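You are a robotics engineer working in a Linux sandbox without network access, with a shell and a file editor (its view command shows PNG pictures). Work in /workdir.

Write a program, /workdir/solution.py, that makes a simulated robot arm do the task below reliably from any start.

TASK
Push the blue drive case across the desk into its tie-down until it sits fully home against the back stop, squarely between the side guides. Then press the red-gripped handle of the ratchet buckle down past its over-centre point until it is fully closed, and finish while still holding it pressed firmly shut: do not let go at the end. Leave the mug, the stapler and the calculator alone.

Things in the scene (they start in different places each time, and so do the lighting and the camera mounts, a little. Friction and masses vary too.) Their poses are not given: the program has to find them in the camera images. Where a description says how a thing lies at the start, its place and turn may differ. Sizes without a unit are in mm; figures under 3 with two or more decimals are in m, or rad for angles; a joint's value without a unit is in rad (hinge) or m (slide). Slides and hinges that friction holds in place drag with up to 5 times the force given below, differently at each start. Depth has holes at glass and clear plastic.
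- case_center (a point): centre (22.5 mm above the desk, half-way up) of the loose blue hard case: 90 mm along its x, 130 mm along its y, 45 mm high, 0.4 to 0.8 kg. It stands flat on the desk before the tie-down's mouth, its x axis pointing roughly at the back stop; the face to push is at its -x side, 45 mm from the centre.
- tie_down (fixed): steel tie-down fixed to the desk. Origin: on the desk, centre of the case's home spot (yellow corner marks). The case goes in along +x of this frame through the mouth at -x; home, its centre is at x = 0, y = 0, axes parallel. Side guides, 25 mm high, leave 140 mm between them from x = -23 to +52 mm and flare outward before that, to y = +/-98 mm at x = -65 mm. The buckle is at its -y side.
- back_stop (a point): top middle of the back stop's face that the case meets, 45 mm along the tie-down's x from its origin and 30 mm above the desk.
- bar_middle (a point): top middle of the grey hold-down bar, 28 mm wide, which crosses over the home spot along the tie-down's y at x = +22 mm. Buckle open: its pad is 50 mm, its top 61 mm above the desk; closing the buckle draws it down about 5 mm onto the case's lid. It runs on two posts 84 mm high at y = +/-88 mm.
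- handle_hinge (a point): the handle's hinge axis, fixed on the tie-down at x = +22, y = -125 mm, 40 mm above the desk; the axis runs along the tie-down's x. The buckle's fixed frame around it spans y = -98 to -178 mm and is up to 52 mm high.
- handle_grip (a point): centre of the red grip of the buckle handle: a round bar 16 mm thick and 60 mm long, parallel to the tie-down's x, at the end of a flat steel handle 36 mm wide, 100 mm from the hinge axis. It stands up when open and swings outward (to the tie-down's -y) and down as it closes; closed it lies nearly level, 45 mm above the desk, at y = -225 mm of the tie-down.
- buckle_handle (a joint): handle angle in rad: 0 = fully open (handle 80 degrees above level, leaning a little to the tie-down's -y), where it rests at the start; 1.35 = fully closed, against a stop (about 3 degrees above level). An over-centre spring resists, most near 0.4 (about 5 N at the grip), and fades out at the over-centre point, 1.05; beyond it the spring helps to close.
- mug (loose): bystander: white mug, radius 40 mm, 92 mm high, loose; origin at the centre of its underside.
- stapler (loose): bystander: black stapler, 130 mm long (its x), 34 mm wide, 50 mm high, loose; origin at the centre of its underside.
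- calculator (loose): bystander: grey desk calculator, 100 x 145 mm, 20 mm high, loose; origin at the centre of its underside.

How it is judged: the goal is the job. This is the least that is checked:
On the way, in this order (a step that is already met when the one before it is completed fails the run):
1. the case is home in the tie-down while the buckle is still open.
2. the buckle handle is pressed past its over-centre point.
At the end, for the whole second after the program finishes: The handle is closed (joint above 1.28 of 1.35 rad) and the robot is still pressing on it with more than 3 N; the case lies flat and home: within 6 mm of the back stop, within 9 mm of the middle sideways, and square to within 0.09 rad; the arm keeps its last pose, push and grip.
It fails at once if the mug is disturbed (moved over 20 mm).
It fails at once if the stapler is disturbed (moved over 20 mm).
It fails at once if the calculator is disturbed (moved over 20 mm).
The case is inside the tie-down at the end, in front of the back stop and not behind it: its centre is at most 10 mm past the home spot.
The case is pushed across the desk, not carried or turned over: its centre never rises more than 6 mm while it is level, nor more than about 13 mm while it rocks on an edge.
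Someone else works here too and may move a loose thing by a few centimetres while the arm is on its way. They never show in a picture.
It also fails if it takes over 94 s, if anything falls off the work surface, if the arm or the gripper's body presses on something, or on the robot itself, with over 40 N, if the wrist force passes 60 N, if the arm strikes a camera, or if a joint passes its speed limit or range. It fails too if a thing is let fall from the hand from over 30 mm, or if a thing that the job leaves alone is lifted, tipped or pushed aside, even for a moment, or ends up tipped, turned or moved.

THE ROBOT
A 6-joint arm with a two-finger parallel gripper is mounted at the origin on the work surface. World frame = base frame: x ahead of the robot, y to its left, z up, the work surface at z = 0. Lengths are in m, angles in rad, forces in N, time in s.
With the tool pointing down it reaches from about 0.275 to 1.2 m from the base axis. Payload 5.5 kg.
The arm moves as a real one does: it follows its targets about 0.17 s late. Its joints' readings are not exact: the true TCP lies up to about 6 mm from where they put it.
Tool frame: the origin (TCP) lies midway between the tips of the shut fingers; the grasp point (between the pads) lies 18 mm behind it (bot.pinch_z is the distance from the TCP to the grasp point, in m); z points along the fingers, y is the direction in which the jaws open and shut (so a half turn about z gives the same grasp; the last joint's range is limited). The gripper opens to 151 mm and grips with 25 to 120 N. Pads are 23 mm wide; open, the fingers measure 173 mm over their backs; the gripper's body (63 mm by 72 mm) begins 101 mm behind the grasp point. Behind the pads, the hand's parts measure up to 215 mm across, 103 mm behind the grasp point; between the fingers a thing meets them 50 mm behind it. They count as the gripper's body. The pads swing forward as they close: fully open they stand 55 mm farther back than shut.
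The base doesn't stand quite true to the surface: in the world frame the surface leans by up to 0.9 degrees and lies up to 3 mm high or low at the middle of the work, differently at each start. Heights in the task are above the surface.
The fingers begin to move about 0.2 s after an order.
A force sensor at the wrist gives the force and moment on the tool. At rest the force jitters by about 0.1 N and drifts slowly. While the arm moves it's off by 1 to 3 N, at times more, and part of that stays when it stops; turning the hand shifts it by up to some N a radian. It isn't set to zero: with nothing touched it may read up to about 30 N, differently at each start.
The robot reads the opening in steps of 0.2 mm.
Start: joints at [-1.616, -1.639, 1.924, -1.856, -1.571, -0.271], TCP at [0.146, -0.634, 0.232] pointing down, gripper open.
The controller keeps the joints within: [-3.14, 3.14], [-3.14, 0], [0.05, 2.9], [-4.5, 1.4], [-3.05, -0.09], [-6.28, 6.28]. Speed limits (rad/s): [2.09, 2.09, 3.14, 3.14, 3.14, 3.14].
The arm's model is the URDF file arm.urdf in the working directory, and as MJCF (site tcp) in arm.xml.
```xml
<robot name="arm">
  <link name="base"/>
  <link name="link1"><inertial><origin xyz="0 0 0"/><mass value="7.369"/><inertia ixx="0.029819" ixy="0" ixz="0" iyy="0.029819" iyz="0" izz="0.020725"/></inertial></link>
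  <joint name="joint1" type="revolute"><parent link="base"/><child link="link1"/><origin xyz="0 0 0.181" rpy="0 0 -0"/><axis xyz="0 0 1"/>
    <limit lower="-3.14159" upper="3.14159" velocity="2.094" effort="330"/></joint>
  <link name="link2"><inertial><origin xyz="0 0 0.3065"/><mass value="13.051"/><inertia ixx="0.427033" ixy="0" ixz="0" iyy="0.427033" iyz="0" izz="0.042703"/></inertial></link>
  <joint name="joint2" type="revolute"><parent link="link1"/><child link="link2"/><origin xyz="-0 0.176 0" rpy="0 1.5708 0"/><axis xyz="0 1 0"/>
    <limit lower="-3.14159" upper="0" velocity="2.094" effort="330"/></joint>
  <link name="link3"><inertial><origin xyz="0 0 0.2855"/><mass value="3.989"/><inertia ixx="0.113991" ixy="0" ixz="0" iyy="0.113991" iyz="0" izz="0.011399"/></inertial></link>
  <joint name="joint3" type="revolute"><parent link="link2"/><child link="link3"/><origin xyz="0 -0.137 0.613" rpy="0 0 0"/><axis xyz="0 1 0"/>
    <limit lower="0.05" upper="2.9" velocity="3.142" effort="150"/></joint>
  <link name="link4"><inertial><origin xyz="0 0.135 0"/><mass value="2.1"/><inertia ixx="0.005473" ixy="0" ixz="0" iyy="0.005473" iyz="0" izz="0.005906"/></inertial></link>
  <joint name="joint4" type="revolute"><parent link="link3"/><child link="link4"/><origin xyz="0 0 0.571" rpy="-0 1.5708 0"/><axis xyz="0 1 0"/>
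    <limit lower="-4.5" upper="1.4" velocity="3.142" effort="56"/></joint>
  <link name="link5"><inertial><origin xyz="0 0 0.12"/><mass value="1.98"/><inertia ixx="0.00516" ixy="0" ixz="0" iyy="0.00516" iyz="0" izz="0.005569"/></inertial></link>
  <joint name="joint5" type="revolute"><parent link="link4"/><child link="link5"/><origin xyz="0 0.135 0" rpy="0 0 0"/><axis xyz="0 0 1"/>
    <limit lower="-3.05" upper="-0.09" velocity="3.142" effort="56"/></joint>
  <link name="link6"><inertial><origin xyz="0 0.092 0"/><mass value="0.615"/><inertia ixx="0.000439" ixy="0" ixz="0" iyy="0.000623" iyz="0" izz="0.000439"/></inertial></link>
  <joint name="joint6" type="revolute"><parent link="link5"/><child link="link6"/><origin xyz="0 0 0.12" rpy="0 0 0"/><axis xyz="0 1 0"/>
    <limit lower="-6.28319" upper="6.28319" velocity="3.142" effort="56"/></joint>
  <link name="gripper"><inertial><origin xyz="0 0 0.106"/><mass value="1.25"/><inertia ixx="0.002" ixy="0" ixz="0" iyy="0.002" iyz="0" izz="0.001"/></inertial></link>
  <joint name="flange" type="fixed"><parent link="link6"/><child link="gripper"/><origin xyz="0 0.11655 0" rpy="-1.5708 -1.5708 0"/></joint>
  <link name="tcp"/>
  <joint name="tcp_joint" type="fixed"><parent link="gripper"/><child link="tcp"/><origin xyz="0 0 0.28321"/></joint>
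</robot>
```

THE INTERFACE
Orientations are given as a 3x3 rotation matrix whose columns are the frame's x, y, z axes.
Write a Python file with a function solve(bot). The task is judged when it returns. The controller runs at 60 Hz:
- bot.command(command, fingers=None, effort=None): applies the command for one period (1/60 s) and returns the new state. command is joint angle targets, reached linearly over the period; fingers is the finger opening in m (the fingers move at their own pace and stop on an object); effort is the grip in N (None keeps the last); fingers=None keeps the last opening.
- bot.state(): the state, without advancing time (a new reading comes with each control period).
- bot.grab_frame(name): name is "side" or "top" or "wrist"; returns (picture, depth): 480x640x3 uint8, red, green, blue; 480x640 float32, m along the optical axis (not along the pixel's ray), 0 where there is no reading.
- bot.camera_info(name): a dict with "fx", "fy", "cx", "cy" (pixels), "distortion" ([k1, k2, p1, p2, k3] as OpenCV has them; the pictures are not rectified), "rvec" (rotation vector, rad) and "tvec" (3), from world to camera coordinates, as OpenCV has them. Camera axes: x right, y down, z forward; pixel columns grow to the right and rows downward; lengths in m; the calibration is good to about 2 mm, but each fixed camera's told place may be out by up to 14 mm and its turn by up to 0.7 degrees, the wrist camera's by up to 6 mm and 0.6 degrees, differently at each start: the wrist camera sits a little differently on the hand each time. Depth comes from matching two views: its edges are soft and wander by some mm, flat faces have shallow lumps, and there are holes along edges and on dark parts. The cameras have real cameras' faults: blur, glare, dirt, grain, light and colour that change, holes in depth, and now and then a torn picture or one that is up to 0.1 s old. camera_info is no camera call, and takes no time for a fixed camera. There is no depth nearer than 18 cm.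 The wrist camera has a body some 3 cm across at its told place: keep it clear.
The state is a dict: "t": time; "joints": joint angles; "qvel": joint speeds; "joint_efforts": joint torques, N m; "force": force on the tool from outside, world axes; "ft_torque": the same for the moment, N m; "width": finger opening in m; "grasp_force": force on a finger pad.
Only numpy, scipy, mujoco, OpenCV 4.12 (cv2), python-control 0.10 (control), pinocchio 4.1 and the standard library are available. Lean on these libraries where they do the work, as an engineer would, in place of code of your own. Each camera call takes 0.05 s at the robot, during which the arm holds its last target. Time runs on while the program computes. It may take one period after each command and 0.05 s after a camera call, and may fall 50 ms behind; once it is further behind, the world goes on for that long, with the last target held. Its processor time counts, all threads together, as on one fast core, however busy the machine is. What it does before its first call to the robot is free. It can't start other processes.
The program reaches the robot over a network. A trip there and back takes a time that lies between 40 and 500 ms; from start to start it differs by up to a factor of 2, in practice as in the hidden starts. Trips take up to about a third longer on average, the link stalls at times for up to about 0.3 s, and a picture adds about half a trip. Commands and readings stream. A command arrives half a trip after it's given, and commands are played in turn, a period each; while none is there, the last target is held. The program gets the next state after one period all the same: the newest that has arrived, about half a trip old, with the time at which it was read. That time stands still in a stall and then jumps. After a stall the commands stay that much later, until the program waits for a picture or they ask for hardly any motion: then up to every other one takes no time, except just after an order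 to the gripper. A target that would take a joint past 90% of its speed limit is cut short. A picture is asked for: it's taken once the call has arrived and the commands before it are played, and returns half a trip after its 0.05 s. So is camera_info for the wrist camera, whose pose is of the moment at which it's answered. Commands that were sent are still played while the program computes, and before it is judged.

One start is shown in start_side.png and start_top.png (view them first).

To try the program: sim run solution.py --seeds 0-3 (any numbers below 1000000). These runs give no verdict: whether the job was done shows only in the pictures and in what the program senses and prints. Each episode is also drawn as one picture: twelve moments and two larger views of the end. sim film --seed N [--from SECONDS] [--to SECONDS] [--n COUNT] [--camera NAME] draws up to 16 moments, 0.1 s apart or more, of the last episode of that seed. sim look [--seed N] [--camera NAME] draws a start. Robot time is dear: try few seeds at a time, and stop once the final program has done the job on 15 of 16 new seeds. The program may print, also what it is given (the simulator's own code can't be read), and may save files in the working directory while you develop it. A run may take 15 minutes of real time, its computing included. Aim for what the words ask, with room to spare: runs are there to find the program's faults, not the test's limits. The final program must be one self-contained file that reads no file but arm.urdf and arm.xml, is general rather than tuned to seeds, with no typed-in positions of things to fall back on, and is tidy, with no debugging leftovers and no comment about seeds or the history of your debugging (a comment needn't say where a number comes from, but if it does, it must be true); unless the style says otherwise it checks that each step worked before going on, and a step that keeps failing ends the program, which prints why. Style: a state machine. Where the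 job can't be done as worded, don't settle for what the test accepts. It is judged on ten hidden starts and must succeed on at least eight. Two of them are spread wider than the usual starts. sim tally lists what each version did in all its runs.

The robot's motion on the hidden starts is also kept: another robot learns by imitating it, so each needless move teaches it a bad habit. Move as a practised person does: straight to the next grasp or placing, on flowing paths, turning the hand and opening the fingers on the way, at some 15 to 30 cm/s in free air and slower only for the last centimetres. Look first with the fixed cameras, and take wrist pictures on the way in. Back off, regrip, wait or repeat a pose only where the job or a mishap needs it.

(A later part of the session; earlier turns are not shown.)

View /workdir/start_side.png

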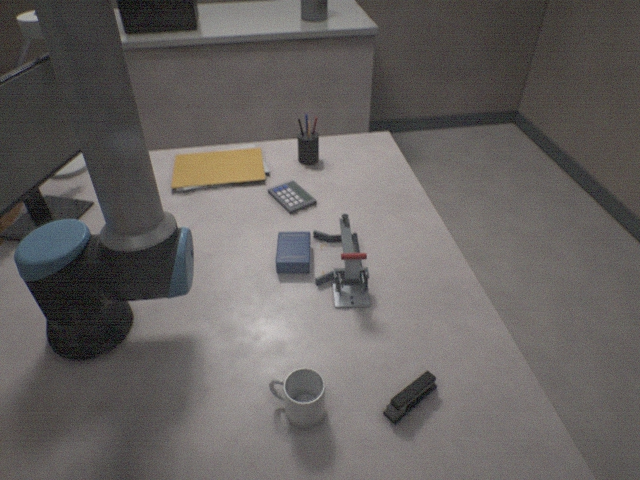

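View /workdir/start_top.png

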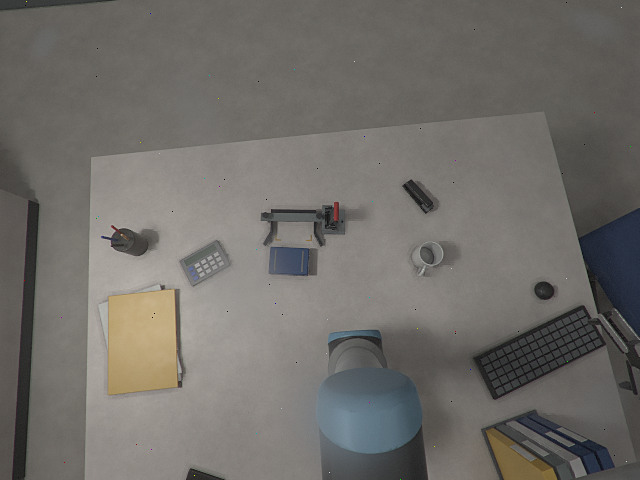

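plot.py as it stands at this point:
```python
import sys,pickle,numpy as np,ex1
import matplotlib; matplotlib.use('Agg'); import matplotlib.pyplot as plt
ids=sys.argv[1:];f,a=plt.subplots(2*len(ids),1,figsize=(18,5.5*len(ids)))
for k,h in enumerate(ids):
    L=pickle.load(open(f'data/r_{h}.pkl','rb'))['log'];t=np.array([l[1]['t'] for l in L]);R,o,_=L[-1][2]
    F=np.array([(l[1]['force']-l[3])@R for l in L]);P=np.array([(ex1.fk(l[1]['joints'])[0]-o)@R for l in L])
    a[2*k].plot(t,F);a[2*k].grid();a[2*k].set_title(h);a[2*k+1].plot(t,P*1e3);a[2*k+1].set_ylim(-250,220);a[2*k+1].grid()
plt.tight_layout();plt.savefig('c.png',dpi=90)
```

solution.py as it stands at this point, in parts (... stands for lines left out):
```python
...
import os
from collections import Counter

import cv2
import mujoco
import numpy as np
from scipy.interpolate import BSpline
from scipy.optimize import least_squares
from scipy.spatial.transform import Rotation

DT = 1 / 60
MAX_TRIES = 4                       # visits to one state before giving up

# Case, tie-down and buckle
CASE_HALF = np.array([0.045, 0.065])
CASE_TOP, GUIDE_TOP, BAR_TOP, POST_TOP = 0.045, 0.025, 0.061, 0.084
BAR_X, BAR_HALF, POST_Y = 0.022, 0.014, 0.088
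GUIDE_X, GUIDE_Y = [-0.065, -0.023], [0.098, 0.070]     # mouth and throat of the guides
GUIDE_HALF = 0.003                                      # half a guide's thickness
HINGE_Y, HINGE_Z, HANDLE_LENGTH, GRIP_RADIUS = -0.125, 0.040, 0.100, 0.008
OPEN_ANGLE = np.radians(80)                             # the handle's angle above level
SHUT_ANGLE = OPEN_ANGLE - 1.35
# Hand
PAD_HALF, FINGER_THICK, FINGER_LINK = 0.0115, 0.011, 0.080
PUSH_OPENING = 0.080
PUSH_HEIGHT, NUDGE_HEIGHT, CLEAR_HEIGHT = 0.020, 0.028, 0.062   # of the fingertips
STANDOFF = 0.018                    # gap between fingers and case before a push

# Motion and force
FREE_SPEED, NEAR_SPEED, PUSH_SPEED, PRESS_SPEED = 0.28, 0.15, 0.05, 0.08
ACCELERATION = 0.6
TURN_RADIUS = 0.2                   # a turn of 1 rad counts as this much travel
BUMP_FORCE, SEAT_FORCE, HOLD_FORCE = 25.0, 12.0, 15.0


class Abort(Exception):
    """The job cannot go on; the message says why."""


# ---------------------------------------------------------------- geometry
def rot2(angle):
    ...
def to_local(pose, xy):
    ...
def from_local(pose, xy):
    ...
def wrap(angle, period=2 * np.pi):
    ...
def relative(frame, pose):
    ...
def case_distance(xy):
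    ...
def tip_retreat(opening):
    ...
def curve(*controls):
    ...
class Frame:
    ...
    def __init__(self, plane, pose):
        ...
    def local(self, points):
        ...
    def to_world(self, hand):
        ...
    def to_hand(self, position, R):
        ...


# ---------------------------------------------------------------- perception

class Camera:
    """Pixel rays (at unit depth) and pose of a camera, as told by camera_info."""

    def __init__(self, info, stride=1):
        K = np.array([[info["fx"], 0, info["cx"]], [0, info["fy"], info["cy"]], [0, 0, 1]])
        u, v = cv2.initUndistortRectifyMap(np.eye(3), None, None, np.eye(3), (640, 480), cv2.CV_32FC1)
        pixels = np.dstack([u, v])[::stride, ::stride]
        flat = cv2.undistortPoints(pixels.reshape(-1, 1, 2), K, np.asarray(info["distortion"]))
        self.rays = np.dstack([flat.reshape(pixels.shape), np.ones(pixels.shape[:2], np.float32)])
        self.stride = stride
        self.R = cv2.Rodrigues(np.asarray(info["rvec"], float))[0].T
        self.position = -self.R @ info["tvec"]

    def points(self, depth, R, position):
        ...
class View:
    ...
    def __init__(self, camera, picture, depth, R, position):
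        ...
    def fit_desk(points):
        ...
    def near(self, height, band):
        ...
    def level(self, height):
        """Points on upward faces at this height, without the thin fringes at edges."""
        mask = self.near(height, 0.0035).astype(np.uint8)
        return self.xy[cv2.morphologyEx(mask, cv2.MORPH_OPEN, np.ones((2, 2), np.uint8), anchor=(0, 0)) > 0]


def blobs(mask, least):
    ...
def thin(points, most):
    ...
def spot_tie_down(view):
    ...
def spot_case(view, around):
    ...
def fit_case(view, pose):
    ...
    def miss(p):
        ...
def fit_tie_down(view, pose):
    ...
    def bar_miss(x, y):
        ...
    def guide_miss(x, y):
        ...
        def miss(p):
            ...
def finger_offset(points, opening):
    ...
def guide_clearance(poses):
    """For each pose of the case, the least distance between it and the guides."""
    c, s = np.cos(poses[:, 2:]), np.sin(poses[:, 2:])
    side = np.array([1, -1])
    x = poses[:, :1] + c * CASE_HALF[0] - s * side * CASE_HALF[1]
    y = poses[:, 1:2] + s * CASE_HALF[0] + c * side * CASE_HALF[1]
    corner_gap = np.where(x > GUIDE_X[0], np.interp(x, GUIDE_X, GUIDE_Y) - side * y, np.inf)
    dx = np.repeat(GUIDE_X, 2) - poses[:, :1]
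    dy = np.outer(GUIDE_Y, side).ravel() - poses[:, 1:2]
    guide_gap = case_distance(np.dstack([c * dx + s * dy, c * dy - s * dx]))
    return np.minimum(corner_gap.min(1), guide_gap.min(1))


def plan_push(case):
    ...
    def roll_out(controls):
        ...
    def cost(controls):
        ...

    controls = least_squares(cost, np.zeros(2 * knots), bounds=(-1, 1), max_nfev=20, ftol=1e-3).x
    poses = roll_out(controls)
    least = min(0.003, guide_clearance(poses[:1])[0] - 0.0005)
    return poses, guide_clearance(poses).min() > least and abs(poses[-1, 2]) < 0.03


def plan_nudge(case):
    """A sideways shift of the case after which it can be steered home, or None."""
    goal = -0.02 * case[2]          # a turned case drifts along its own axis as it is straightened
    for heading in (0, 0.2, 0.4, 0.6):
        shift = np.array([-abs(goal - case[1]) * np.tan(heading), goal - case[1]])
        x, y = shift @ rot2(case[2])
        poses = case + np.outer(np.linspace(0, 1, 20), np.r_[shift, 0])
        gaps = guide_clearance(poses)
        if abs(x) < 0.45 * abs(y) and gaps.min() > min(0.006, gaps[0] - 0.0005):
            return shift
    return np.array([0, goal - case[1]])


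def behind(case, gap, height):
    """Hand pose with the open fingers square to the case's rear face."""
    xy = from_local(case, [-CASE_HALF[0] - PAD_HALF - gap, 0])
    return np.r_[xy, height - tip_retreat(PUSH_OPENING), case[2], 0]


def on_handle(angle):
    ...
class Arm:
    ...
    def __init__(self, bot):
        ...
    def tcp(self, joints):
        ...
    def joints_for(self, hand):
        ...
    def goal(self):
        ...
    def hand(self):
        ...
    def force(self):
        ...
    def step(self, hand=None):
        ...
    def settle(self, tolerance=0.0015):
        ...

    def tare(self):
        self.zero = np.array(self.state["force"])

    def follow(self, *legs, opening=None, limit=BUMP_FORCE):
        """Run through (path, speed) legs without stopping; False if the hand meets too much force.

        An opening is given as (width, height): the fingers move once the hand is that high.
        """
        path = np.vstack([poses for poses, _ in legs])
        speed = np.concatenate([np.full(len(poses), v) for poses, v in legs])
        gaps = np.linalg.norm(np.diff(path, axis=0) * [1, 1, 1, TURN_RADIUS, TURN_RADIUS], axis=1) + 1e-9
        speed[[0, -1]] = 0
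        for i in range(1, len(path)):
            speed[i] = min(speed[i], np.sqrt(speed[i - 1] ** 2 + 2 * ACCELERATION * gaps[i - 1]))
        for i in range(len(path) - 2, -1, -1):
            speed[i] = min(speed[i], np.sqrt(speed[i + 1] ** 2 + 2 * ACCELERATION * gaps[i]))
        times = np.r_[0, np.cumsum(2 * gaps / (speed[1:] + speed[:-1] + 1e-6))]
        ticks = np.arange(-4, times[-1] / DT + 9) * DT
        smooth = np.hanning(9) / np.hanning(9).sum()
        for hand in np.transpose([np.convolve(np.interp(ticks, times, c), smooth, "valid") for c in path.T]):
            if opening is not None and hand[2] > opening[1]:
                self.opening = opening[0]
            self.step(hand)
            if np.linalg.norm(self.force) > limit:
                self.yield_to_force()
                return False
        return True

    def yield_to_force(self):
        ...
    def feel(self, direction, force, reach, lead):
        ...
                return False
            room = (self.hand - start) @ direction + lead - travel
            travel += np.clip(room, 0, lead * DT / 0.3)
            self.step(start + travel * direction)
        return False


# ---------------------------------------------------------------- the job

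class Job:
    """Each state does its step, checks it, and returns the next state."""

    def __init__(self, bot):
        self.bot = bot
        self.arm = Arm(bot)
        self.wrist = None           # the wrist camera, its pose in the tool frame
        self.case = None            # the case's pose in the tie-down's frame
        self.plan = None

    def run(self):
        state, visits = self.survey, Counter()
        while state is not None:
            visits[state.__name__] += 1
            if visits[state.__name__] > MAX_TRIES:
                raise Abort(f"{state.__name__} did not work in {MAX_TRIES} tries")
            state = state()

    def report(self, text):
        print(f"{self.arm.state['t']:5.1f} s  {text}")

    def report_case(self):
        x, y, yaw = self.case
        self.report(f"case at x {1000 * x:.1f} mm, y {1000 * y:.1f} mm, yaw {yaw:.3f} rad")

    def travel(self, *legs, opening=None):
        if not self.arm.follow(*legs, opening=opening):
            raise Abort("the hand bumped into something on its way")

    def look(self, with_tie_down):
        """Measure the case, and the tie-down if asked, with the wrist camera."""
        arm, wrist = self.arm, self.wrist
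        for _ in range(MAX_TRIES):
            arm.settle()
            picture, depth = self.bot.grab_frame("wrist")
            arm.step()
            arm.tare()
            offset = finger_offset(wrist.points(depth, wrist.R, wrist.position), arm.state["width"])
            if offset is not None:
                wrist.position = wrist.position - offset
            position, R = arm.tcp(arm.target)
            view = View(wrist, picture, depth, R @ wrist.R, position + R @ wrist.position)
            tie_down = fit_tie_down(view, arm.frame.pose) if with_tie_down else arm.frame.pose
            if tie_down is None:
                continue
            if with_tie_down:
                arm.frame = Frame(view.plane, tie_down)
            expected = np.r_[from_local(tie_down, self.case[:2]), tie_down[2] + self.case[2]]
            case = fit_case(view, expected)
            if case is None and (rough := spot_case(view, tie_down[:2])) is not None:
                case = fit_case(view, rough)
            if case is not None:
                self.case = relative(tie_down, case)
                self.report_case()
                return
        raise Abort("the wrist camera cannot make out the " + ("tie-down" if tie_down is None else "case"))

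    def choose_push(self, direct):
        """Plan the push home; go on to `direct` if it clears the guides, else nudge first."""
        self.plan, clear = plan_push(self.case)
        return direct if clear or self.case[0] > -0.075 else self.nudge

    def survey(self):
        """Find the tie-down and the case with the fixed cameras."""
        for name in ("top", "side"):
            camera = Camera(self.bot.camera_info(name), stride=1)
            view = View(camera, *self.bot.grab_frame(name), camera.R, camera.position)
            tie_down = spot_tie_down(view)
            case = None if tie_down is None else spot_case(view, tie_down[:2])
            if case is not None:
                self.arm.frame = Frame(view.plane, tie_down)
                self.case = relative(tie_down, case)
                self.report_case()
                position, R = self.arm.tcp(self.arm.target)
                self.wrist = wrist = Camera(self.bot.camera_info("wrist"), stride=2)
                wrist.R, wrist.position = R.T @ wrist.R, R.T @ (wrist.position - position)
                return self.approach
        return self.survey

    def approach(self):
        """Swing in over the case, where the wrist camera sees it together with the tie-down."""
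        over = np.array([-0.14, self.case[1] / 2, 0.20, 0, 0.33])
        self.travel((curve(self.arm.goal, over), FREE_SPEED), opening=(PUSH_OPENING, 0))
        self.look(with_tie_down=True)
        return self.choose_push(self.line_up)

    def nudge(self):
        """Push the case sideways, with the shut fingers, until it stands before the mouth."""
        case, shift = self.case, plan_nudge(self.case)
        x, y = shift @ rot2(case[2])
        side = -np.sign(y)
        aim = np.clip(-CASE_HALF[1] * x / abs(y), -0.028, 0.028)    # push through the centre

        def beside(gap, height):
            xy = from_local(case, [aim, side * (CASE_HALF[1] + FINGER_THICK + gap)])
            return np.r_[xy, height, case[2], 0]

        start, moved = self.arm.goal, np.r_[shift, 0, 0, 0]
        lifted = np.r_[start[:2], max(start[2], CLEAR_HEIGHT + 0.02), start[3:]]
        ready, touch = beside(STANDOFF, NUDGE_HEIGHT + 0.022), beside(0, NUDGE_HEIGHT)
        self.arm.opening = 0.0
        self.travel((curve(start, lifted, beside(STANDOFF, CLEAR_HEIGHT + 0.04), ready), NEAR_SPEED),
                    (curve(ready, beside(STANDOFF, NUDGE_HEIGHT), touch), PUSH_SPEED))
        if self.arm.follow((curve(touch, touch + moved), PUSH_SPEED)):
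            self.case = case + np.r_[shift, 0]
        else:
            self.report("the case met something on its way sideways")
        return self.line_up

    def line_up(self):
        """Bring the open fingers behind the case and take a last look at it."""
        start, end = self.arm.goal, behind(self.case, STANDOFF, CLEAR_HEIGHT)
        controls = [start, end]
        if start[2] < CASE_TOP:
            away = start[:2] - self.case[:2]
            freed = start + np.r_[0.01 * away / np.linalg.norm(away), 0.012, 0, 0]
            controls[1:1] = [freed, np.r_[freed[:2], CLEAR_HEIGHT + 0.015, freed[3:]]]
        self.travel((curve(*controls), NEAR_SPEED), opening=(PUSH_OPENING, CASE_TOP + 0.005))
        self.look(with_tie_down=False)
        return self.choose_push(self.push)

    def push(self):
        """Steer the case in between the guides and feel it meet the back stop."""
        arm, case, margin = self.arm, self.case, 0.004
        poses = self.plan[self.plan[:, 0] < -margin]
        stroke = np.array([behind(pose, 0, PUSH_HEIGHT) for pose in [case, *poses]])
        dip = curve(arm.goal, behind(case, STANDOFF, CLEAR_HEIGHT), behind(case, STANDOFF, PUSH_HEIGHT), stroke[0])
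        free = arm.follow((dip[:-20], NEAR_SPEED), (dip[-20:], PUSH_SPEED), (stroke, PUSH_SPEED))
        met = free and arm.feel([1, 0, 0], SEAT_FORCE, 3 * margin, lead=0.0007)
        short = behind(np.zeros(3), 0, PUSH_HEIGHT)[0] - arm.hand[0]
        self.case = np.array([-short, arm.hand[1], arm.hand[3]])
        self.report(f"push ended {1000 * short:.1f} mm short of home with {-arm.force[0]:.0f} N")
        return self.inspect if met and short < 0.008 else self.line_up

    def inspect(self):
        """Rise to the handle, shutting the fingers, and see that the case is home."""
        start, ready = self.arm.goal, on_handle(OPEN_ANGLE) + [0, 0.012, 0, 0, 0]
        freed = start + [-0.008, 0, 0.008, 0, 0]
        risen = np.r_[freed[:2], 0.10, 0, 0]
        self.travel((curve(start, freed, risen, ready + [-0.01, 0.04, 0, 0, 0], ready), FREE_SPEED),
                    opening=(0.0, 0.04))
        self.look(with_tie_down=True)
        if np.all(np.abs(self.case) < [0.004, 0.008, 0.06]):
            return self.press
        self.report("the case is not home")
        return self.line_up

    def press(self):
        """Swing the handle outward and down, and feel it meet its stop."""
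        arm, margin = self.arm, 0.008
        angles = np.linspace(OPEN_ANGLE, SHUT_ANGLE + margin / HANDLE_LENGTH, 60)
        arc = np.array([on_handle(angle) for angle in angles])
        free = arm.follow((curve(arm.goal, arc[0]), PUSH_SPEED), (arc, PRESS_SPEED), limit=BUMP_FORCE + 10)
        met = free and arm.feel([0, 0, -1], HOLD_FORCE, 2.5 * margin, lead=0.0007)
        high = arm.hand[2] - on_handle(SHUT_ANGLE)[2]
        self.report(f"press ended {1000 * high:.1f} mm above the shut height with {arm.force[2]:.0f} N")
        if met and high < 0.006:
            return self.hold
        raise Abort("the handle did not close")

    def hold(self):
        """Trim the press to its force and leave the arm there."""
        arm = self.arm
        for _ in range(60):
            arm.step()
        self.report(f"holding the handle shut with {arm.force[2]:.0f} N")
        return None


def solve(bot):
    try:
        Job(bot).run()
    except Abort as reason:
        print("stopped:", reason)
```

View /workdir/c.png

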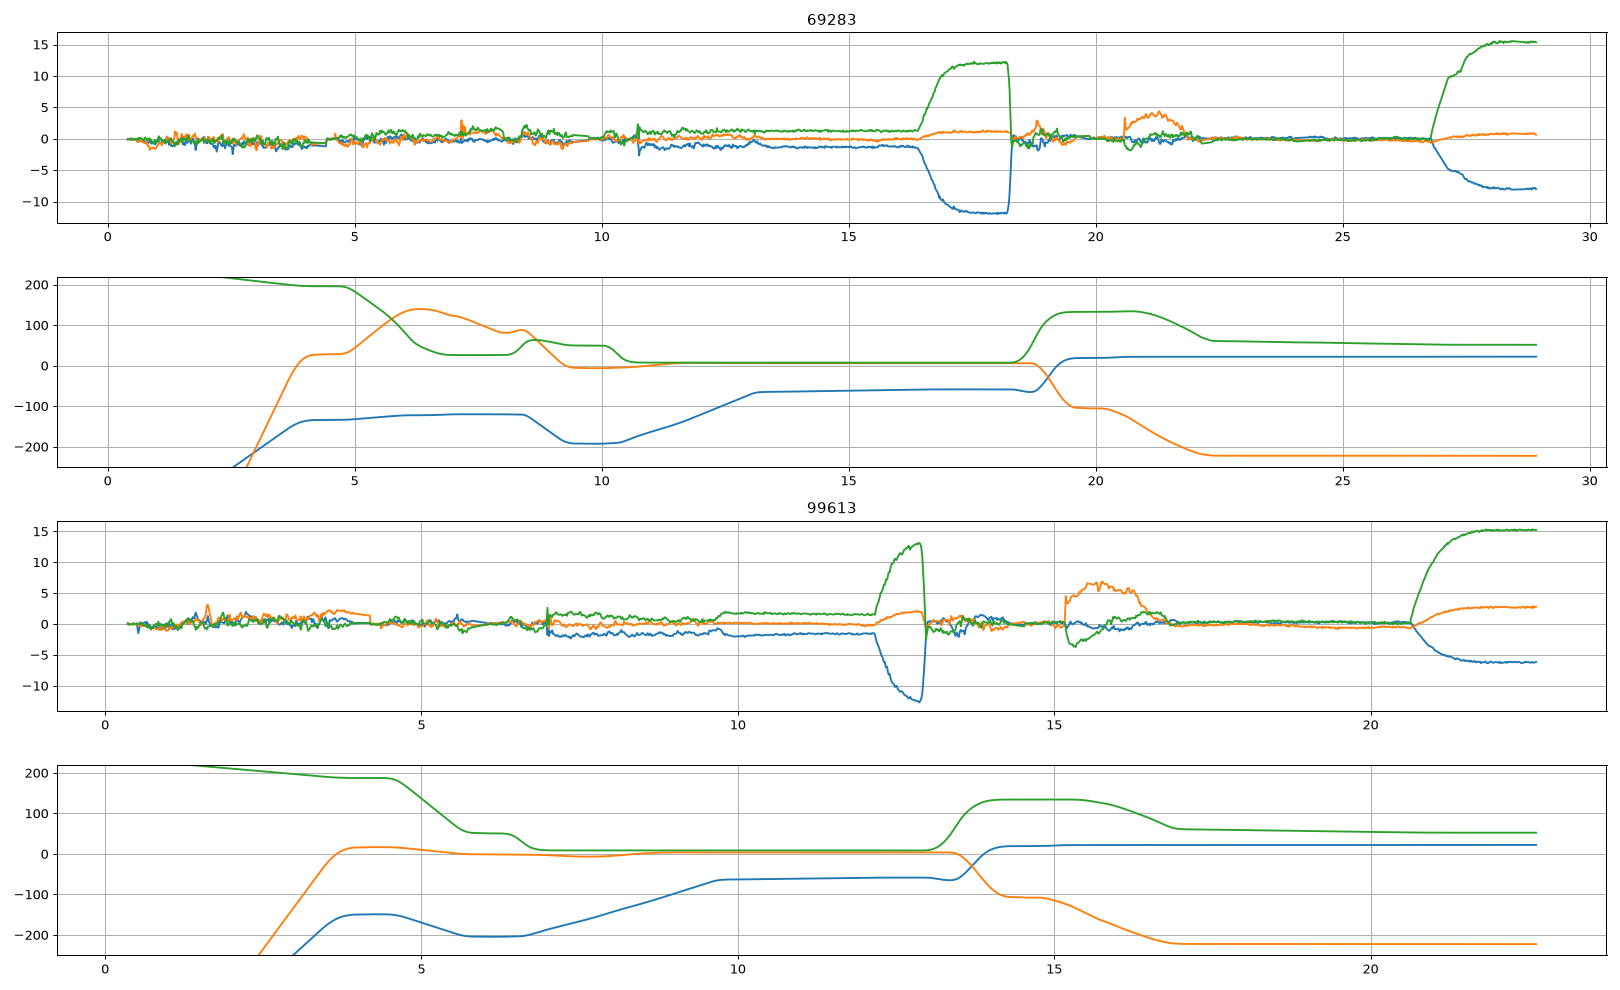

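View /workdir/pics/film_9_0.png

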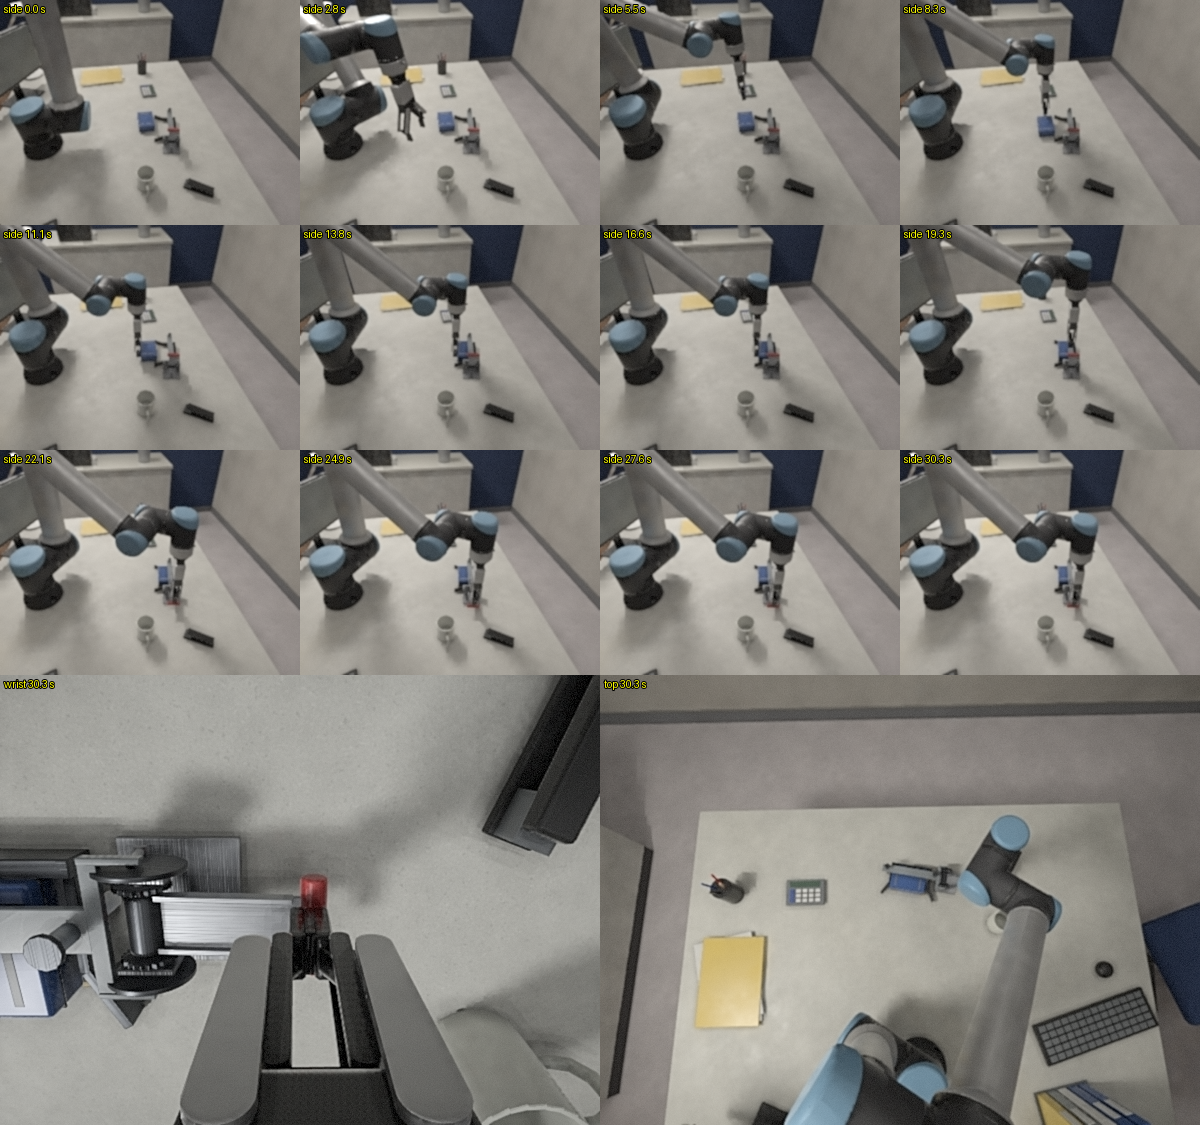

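```bash
cd /workdir; cat > fits.py <<'E'
import sys,pickle,numpy as np,ex1
from solution import *
np.set_printoptions(precision=4,suppress=True)
import matplotlib; matplotlib.use('Agg'); import matplotlib.pyplot as plt
def views(h):
    r=pickle.load(open(f'data/r_{h}.pkl','rb'));w=Camera(r['info']['wrist'],2);p,R=ex1.fk(r['pics'][0][3]);w.R,w.position=R.T@w.R,R.T@(w.position-p)
    for n,(im,dp),s,q,fr,c in r['pics']:
        if n!='wrist':continue
        off=finger_offset(w.points(dp,w.R,w.position),s['width'])
        if off is not None:w.position=w.position-off
        p,R=ex1.fk(q);yield View(w,im,dp,R@w.R,p+R@w.position),fr[2],c,im,dp,off
if __name__=='__main__':
  ids=sys.argv[1:];f,a=plt.subplots(2*len(ids),3,figsize=(21,10*len(ids)))
  for k,h in enumerate(ids):
    for j,(v,pose,c,im,dp,off) in enumerate(list(views(h))[-3:]):
        td=fit_tie_down(v,pose);T=pose if td is None else td
        cs=fit_case(v,np.r_[from_local(T,c[:2]),T[2]+c[2]]);print(h,off,v.plane,td,cs)
        A=a[2*k,j];a[2*k+1,j].imshow(im)
        for z in(.025,.045,.061,.084):
            Q=to_local(T,v.level(z))*1e3;A.plot(-Q[:,1],Q[:,0],'.',ms=2)
        for s in(1,-1):A.plot(s*np.array([98,70,70]),[-65,-23,52],'k',lw=.7);A.add_patch(plt.Circle((88*s,22),9,fill=False,zorder=9))
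        A.plot([-100,100,100,-100],[8,8,36,36],'k',lw=.7)
        if cs is not None:Q=to_local(T,from_local(cs,CASE_HALF*np.array([[1,1],[1,-1],[-1,-1],[-1,1],[1,1]])))*1e3;A.plot(-Q[:,1],Q[:,0],'k',lw=.7)
        A.set_xlim(-130,130);A.set_ylim(-190,60) if j<2 else A.set_ylim(-100,70);A.set_aspect(1)
  plt.tight_layout();plt.savefig('c.png',dpi=90)
E
python fits.py 69283 99613
```

View /workdir/c.png

```text
69283 [-0.0042  0.0014  0.    ] [0.0041 0.0189 0.0054] [ 0.6591  0.0182 -0.1888] [ 0.5519  0.0786 -0.0501]
69283 [ 0.0001 -0.0001  0.    ] [0.0034 0.021  0.0056] None [ 0.5459  0.0386 -0.0437]
69283 [ 0.0001 -0.0003  0.    ] [0.0052 0.0201 0.0066] [ 0.6603  0.012  -0.1839] [ 0.6602  0.0161 -0.1836]
99613 [-0.0034 -0.0043  0.    ] [-0.0095  0.0014  0.0099] [0.5705 0.0365 0.1848] [0.4465 0.004  0.1327]
99613 [-0.0001  0.0003  0.    ] [-0.0109  0.0039  0.01  ] None [0.4474 0.0034 0.1311]
99613 [-0.0001  0.0001  0.    ] [-0.0105  0.0045  0.0109] [0.5732 0.0336 0.188 ] [0.5719 0.0359 0.1868]
```

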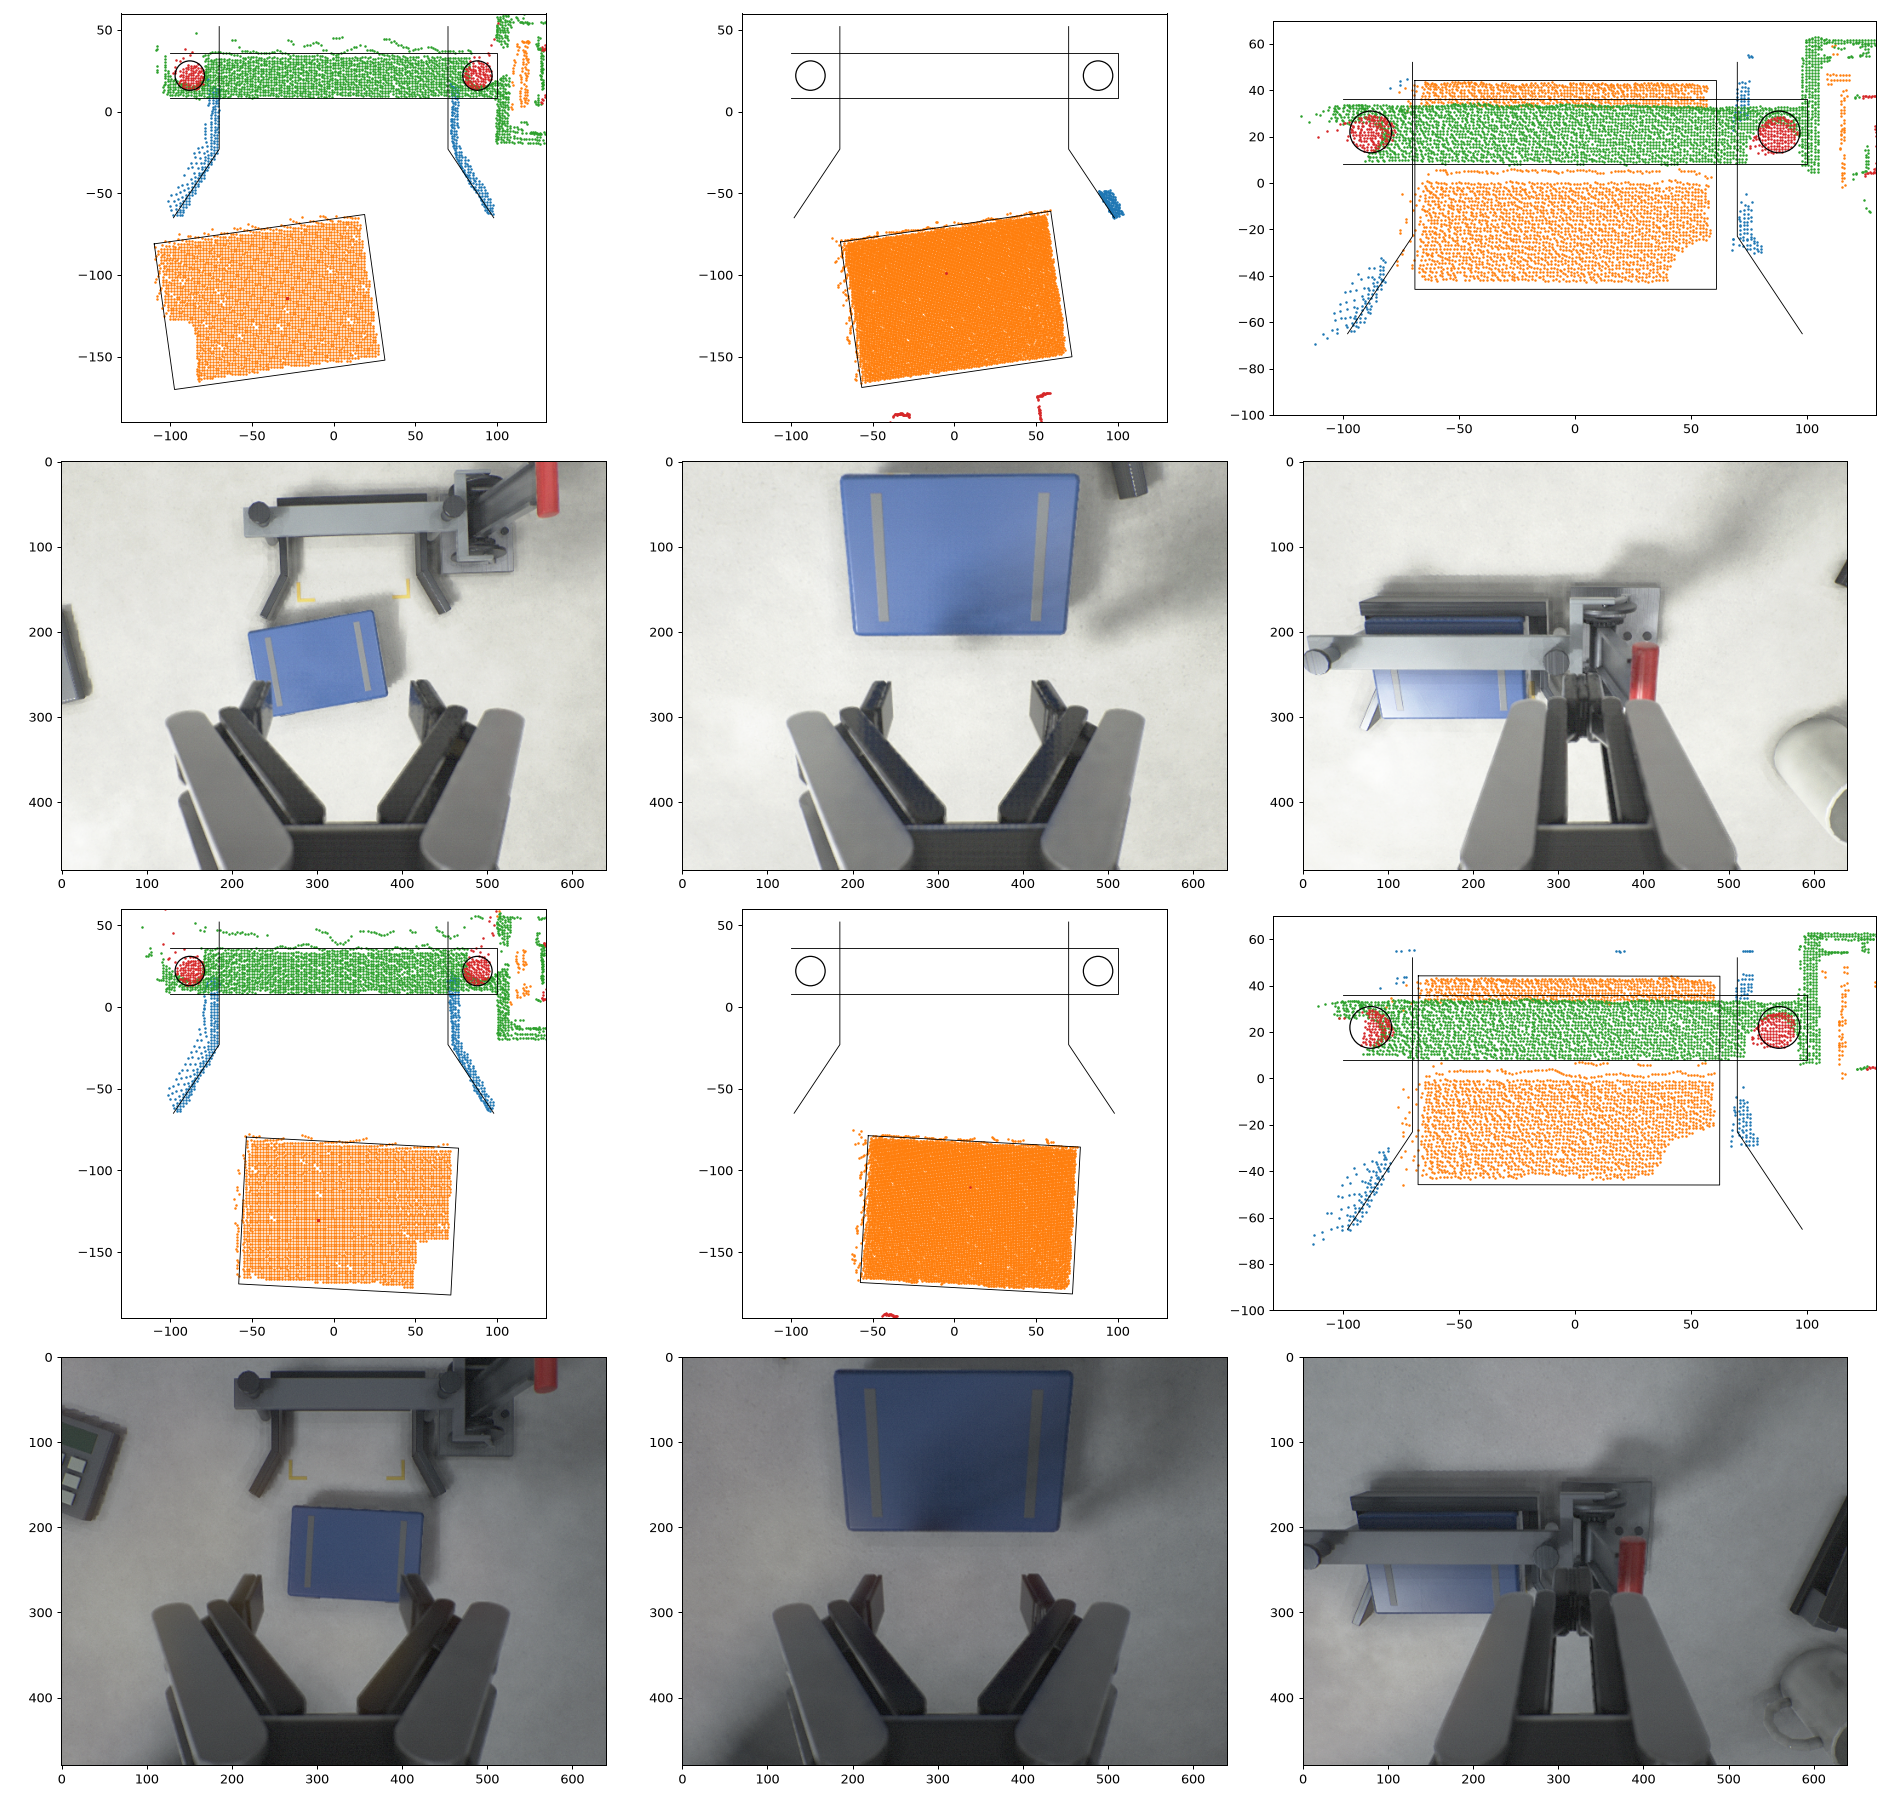

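```bash
cd /workdir; python - <<'E'
s=open('solution.py').read()
def between(a,b,new):
    global s
    i=s.index(a); j=s.index(b,i); s=s[:i]+new+s[j:]
def rep(a,b):
    global s
    assert s.count(a)==1,a; s=s.replace(a,b)
between("        mask = self.near(height, 0.0035)","\n\ndef blobs","        return self.xy[binary_opening(self.near(height, 0.003), np.ones((2, 2)))]\n")
rep("from scipy.optimize","from scipy.ndimage import binary_opening\nfrom scipy.optimize")
rep("0.28, 0.15, 0.05, 0.08","0.28, 0.18, 0.06, 0.09")
rep("BUMP_FORCE, SEAT_FORCE, HOLD_FORCE = 25.0, 12.0, 15.0\n","""LEAD = 0.0011                       # most the target may be ahead of the hand when feeling
STOP_FORCE, HOLD_FORCE = 12.0, 18.0
BUMP_FORCE, JAM_FORCE = 25.0, 38.0  # limits when moving freely and when feeling or pressing
""")
rep('''        u, v = cv2.initUndistortRectifyMap(np.eye(3), None, None, np.eye(3), (640, 480), cv2.CV_32FC1)
        pixels = np.dstack([u, v])[::stride, ::stride]
''','''        pixels = np.dstack(np.meshgrid(np.arange(0, 640, stride), np.arange(0, 480, stride))).astype(np.float32)
''')
rep("def __init__(self, info, stride=1)","def __init__(self, info, stride)")
between("    corner_gap =","    dx =","""    inward = np.interp(x, GUIDE_X, GUIDE_Y) - side * y
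    outward = -inward - 2 * GUIDE_HALF
    corner_gap = np.where(x > GUIDE_X[0], np.maximum(inward, outward), np.inf)
""")
between("def plan_nudge","def behind",'''def plan_nudge(case):
    """The sideways shift that puts the case before the mouth, keeping it off the guides."""
    across = -0.02 * case[2] - case[1]      # a turned case drifts along its axis as it is straightened

    def penalty(shift):
        gaps = guide_clearance(case + np.outer(np.linspace(0, 1, 20), np.r_[shift, 0]))
        x, y = np.abs(shift @ rot2(case[2]))
        squeeze = max(min(0.008, gaps[0]) - gaps.min(), 0)
        return 1000 * squeeze + 10 * max(x / y - 0.3, 0) + abs(shift[0] / across + 0.1 * np.sign(across))

    return min((np.array([-back * abs(across), across]) for back in np.linspace(-0.3, 1, 14)), key=penalty)


''')
between("        An opening is given","        path = np.vstack",'''        An opening is given as (width, test): the fingers move once the hand pose passes the test.
        """
''')
rep("hand[2] > opening[1]","opening[1](hand)")
between("    def feel(","\n\n# ---------------------------------------------------------------- the job",'''    def feel(self, path, direction):
        """Edge along a path until something stops the hand; False if nothing does, or if it jams.

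        The arm is stiff and its readings are late, so the target is never more than LEAD
        ahead of the measured pose.  That bounds the force however late they are.
        """
        marks = path[:, :3] @ direction
        mark = marks[0]
        for _ in range(round((3 + (marks[-1] - mark) / 0.002) / DT)):
            if -self.force @ direction > STOP_FORCE:
                return True
            if np.linalg.norm(self.force) > JAM_FORCE:
                self.yield_to_force()
                break
            if mark > marks[-1]:
                break
            mark += np.clip(self.hand[:3] @ direction + LEAD - mark, 0, LEAD * DT / 0.25)
            self.step(np.array([np.interp(mark, marks, column) for column in path.T]))
        return False
''')
between("class Job:","\n\ndef solve",'''class Job:
    """Each state does its step, checks it, and returns the next state."""

    def __init__(self, bot):
        self.bot = bot
        self.arm = Arm(bot)
        self.visits = Counter()
        self.wrist = None           # the wrist camera, its pose in the tool frame
        self.case = None            # the case's pose in the tie-down's frame
        self.plan = None            # the case's poses on its way home
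        self.plan_is_clear = False

    def run(self):
        state = self.survey
        while state is not None:
            self.visits[state.__name__] += 1
            if self.visits[state.__name__] > MAX_TRIES:
                raise Abort(f"the step '{state.__name__}' did not work in {MAX_TRIES} tries")
            state = state()

    def report(self, text):
        print(f"{self.arm.state['t']:5.1f} s  {text}")

    def note_case(self, tie_down, case):
        self.case = x, y, yaw = relative(tie_down, case)
        self.report(f"case at x {1000 * x:.1f} mm, y {1000 * y:.1f} mm, yaw {yaw:.3f} rad")

    def travel(self, *legs, opening=None):
        if not self.arm.follow(*legs, opening=opening):
            raise Abort("the hand bumped into something on its way")

    def look(self, with_tie_down):
        """Measure the case, and the tie-down if asked, with the wrist camera; False if not made out."""
        arm, wrist = self.arm, self.wrist
        for _ in range(2):
            arm.settle()
            picture, depth = self.bot.grab_frame("wrist")
            arm.step()
            arm.tare()
            offset = finger_offset(wrist.points(depth, wrist.R, wrist.position), arm.state["width"])
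            if offset is not None:
                wrist.position = wrist.position - offset
            position, R = arm.tcp(arm.target)
            view = View(wrist, picture, depth, R @ wrist.R, position + R @ wrist.position)
            tie_down = fit_tie_down(view, arm.frame.pose) if with_tie_down else arm.frame.pose
            if tie_down is None:
                continue
            if with_tie_down:
                arm.frame = Frame(view.plane, tie_down)
            case = fit_case(view, np.r_[from_local(tie_down, self.case[:2]), tie_down[2] + self.case[2]])
            if case is None and (rough := spot_case(view, tie_down[:2])) is not None:
                case = fit_case(view, rough)
            if case is not None:
                self.note_case(tie_down, case)
                return True
        self.report("the wrist camera cannot make out the " + ("tie-down" if tie_down is None else "case"))
        return False

    def needs_nudge(self):
        """Plan the push home, and tell whether the case must be moved sideways first."""
        self.plan, self.plan_is_clear = plan_push(self.case)
        x, y, yaw = self.case
        return not self.plan_is_clear and x < -0.085 and abs(y + 0.02 * yaw) > 0.006

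    def survey(self):
        """Find the tie-down and the case with the fixed cameras."""
        for name in ("top", "side"):
            camera = Camera(self.bot.camera_info(name), stride=1)
            view = View(camera, *self.bot.grab_frame(name), camera.R, camera.position)
            tie_down = spot_tie_down(view)
            case = None if tie_down is None else spot_case(view, tie_down[:2])
            if case is not None:
                self.arm.frame = Frame(view.plane, tie_down)
                self.note_case(tie_down, case)
                position, R = self.arm.tcp(self.arm.target)
                self.wrist = wrist = Camera(self.bot.camera_info("wrist"), stride=2)
                wrist.R, wrist.position = R.T @ wrist.R, R.T @ (wrist.position - position)
                return self.approach
        self.report("the fixed cameras do not show both the tie-down and the case")
        return self.survey

    def approach(self):
        """Swing in over the case, where the wrist camera sees it together with the tie-down."""
        start, height = self.arm.goal, 0.17 + 0.04 * self.visits["approach"]
        over = np.array([-0.135, self.case[1] / 2, height, 0, 0.36])
        lifted = np.r_[start[:2], max(start[2], 0.17), start[3:]]
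        self.travel((curve(start, lifted, over), FREE_SPEED), opening=(PUSH_OPENING, lambda hand: hand[2] > 0.16))
        if not self.look(with_tie_down=True):
            return self.approach
        return self.nudge if self.needs_nudge() else self.line_up

    def nudge(self):
        """Push the case sideways, with the shut fingers, until it stands before the mouth."""
        case, shift = self.case, plan_nudge(self.case)
        x, y = shift @ rot2(case[2])
        aim = np.clip(-CASE_HALF[1] * x / abs(y), -0.028, 0.028)    # push through the centre

        def beside(gap, height):
            xy = from_local(case, [aim, -np.sign(y) * (CASE_HALF[1] + FINGER_THICK + gap)])
            return np.r_[xy, height, case[2], 0]

        start, touch = self.arm.goal, beside(0, NUDGE_HEIGHT)
        lifted = np.r_[start[:2], max(start[2], CLEAR_HEIGHT + 0.03), start[3:]]
        dip = curve(start, lifted, beside(STANDOFF, CLEAR_HEIGHT + 0.04), beside(STANDOFF, NUDGE_HEIGHT), touch)
        if self.arm.follow((dip[:-20], NEAR_SPEED), (dip[-20:], PUSH_SPEED),
                           (curve(touch, touch + np.r_[shift, 0, 0, 0]), PUSH_SPEED),
                           opening=(0.0, lambda hand: hand[2] > CLEAR_HEIGHT)):
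            self.case = case + np.r_[shift, 0]
        else:
            self.report("the nudge met something on its way")
        return self.line_up

    def line_up(self):
        """Bring the open fingers behind the case and take a last look at it."""
        start, end = self.arm.goal, behind(self.case, STANDOFF, CLEAR_HEIGHT)
        via = []
        if start[2] < CASE_TOP:             # beside or behind the case: come free of it and rise
            away = start[:2] - self.case[:2]
            freed = start + np.r_[0.01 * away / np.linalg.norm(away), 0.012, 0, 0]
            via = [freed, np.r_[freed[:2], CLEAR_HEIGHT + 0.02, freed[3:]]]
        elif start[0] > GUIDE_X[1]:         # at the buckle: leave it at this height
            via = [np.r_[end[:2], start[2:]]]
        self.travel((curve(start, *via, end), NEAR_SPEED),
                    opening=(PUSH_OPENING, lambda hand: hand[2] > CASE_TOP and hand[0] < -0.04))
        if not self.look(with_tie_down=False):
            return self.approach
        return self.nudge if self.needs_nudge() else self.push

    def push(self):
        """Steer the case in between the guides and feel it meet the back stop."""
        arm, case, home = self.arm, self.case, behind(np.zeros(3), 0, PUSH_HEIGHT)
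        margin = 0.004
        stroke = np.array([behind(pose, 0, PUSH_HEIGHT) for pose in self.plan])
        if case[0] > -2 * margin:
            stroke = np.array([behind(case, 2 * margin, PUSH_HEIGHT)])
        stroke = np.vstack([stroke, stroke[-1] + [4 * margin, 0, 0, 0, 0]])
        brisk = stroke[:, 0] < home[0] - margin
        if not self.plan_is_clear:          # go by feel from where the case may first touch a guide
            brisk &= np.arange(len(stroke)) < np.argmax(guide_clearance(self.plan) < 0.003)
        split = max(brisk.sum(), 1)
        dip = curve(arm.goal, behind(case, STANDOFF, CLEAR_HEIGHT), behind(case, STANDOFF, PUSH_HEIGHT), stroke[0])
        met = (arm.follow((dip[:-20], NEAR_SPEED), (dip[-20:], PUSH_SPEED), (stroke[:split], PUSH_SPEED))
               and arm.feel(stroke[split - 1:], np.array([1, 0, 0])))
        x, y, _, yaw, _ = arm.hand - home
        self.case = np.array([x, y, yaw])
        self.report(f"push ended {-1000 * x:.1f} mm short of home with {-arm.force[0]:.0f} N")
        return self.inspect if met and x > -0.008 else self.line_up

    def inspect(self):
        """Rise to the handle, shutting the fingers, and see that the case is home."""
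        start, ready = self.arm.goal, on_handle(OPEN_ANGLE) + [0, 0.012, 0, 0, 0]
        via = []
        if start[2] < CASE_TOP:
            freed = start + [-0.008, 0, 0.008, 0, 0]
            via = [freed, np.r_[freed[:2], 0.10, 0, 0], ready + [-0.01, 0.04, 0, 0, 0]]
        self.travel((curve(start, *via, ready), FREE_SPEED), opening=(0.0, lambda hand: hand[2] > 0.04))
        if not self.look(with_tie_down=True):
            return self.line_up
        if np.all(np.abs(self.case) < [0.004, 0.008, 0.06]):
            return self.press
        self.report("the case is not home")
        return self.line_up

    def press(self):
        """Swing the handle outward and down, and feel it meet its stop."""
        arm, shut = self.arm, on_handle(SHUT_ANGLE)
        margin = 0.007
        arc = np.array([on_handle(a) for a in np.linspace(OPEN_ANGLE, SHUT_ANGLE + margin / HANDLE_LENGTH, 60)])
        met = (arm.follow((curve(arm.goal, arc[0]), PUSH_SPEED), (arc, PRESS_SPEED), limit=JAM_FORCE)
               and arm.feel(np.array([arc[-1], shut - [0, 0, 0.01, 0, 0]]), np.array([0, 0, -1])))
        high = arm.hand[2] - shut[2]
        self.report(f"press ended {1000 * high:.1f} mm above the shut height with {arm.force[2]:.0f} N")
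        if met and high < 0.006:
            return self.hold
        back = arc[arc[:, 1] >= arm.goal[1]][::-1]
        arm.follow((np.vstack([arm.goal, back, arc[0] + [0, 0.006, 0, 0, 0]]), PRESS_SPEED), limit=np.inf)
        return self.inspect

    def hold(self):
        """Trim the press to its force and leave the arm there."""
        arm, steady = self.arm, 0
        hand = arm.goal
        for _ in range(round(5 / DT)):
            excess = arm.force[2] - HOLD_FORCE
            steady = steady + 1 if abs(excess) < 4 else 0
            if steady * DT > 0.5:
                self.report(f"holding the handle shut with {arm.force[2]:.0f} N")
                return None
            if not steady:
                hand[2] += excess * 5e-5 * DT
            arm.step(hand)
        self.report(f"the press will not settle: {arm.force[2]:.0f} N")
        return self.hold
''')
open('solution.py','w').write(s)
E
python fits.py 69283 99613
cat > t2.py <<'E'
from solution import *
from fits import views
np.set_printoptions(precision=3,suppress=True)
for h in (69283,99613):
  for v,pose,*_ in views(h):
    td=fit_tie_down(v,pose)
    if td is not None:
        x,y=to_local(td,v.level(.061)).T;k=(abs(x-.022)<.018)&(abs(y)<.072);print(np.percentile(x[k],[2,98])*1e3)
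r=np.random.default_rng(0);n=Counter()
for i in range(500):
    c=r.uniform([-.16,-.075,-.5],[-.09,.075,.5])
    if guide_clearance(c[None])[0]<.002:continue
    p,ok=plan_push(c)
    if ok:
        n['direct']+=1
        if abs(p[-1,1])>.002: print('final',c,p[-1])
        continue
    sh=plan_nudge(c);g=guide_clearance(c+np.outer(np.linspace(0,1,20),np.r_[sh,0]));x,y=abs(sh@rot2(c[2]));p,ok=plan_push(c+np.r_[sh,0])
    n['nudge',bool(ok)]+=1
    if not ok or g.min()<min(.004,g[0]-.001) or x/y>.5:print(c,sh,round(g[0],4),round(g.min(),4),round(x/y,2),ok,guide_clearance(p).min().round(4))
print(n)
E
OMP_NUM_THREADS=1 python t2.py
```

```text
69283 [-0.0042  0.0014  0.    ] [0.0041 0.0189 0.0054] [ 0.6573  0.0167 -0.1859] [ 0.5519  0.0786 -0.0501]
69283 [ 0.0001 -0.0001  0.    ] [0.0034 0.021  0.0056] None [ 0.5459  0.0386 -0.0437]
69283 [ 0.0001 -0.0003  0.    ] [0.0052 0.0201 0.0066] [ 0.6588  0.011  -0.1815] [ 0.6602  0.0161 -0.1836]
99613 [-0.0034 -0.0043  0.    ] [-0.0095  0.0014  0.0099] [0.5697 0.0352 0.1886] [0.4465 0.004  0.1327]
99613 [-0.0001  0.0003  0.    ] [-0.0109  0.0039  0.01  ] None [0.4474 0.0034 0.1311]
99613 [-0.0001  0.0001  0.    ] [-0.0105  0.0045  0.0109] [0.5722 0.0322 0.1906] [0.5719 0.0359 0.1868]
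[ 9.616 35.01 ]
[ 9.109 34.492]
[ 9.467 35.809]
[ 8.256 34.821]
[-0.104 -0.04  -0.448] [0.01  0.049] 0.0153 0.0153 0.26 False 0.0024
[-0.097 -0.024 -0.261] [-0.     0.029] 0.005 0.005 0.27 False -0.0035
[-0.091 -0.035  0.331] [-0.009  0.029] 0.0026 -0.0023 0.04 True 0.0046
[-0.093  0.032  0.412] [ 0.008 -0.041] 0.0069 0.0069 0.22 False 0.003
[-0.097 -0.041 -0.467] [0.01 0.05] 0.0095 0.0095 0.28 False -0.0032
[-0.091 -0.038 -0.459] [0.009 0.047] 0.0045 0.0045 0.27 False 0.0021
[-0.095  0.052  0.471] [ 0.012 -0.062] 0.0027 0.0027 0.28 False 0.0024
[-0.09   0.033 -0.16 ] [-0.012 -0.03 ] 0.0029 -0.002 0.22 True 0.0048
Counter({'direct': 202, ('nudge', True): 191, ('nudge', False): 6})
```

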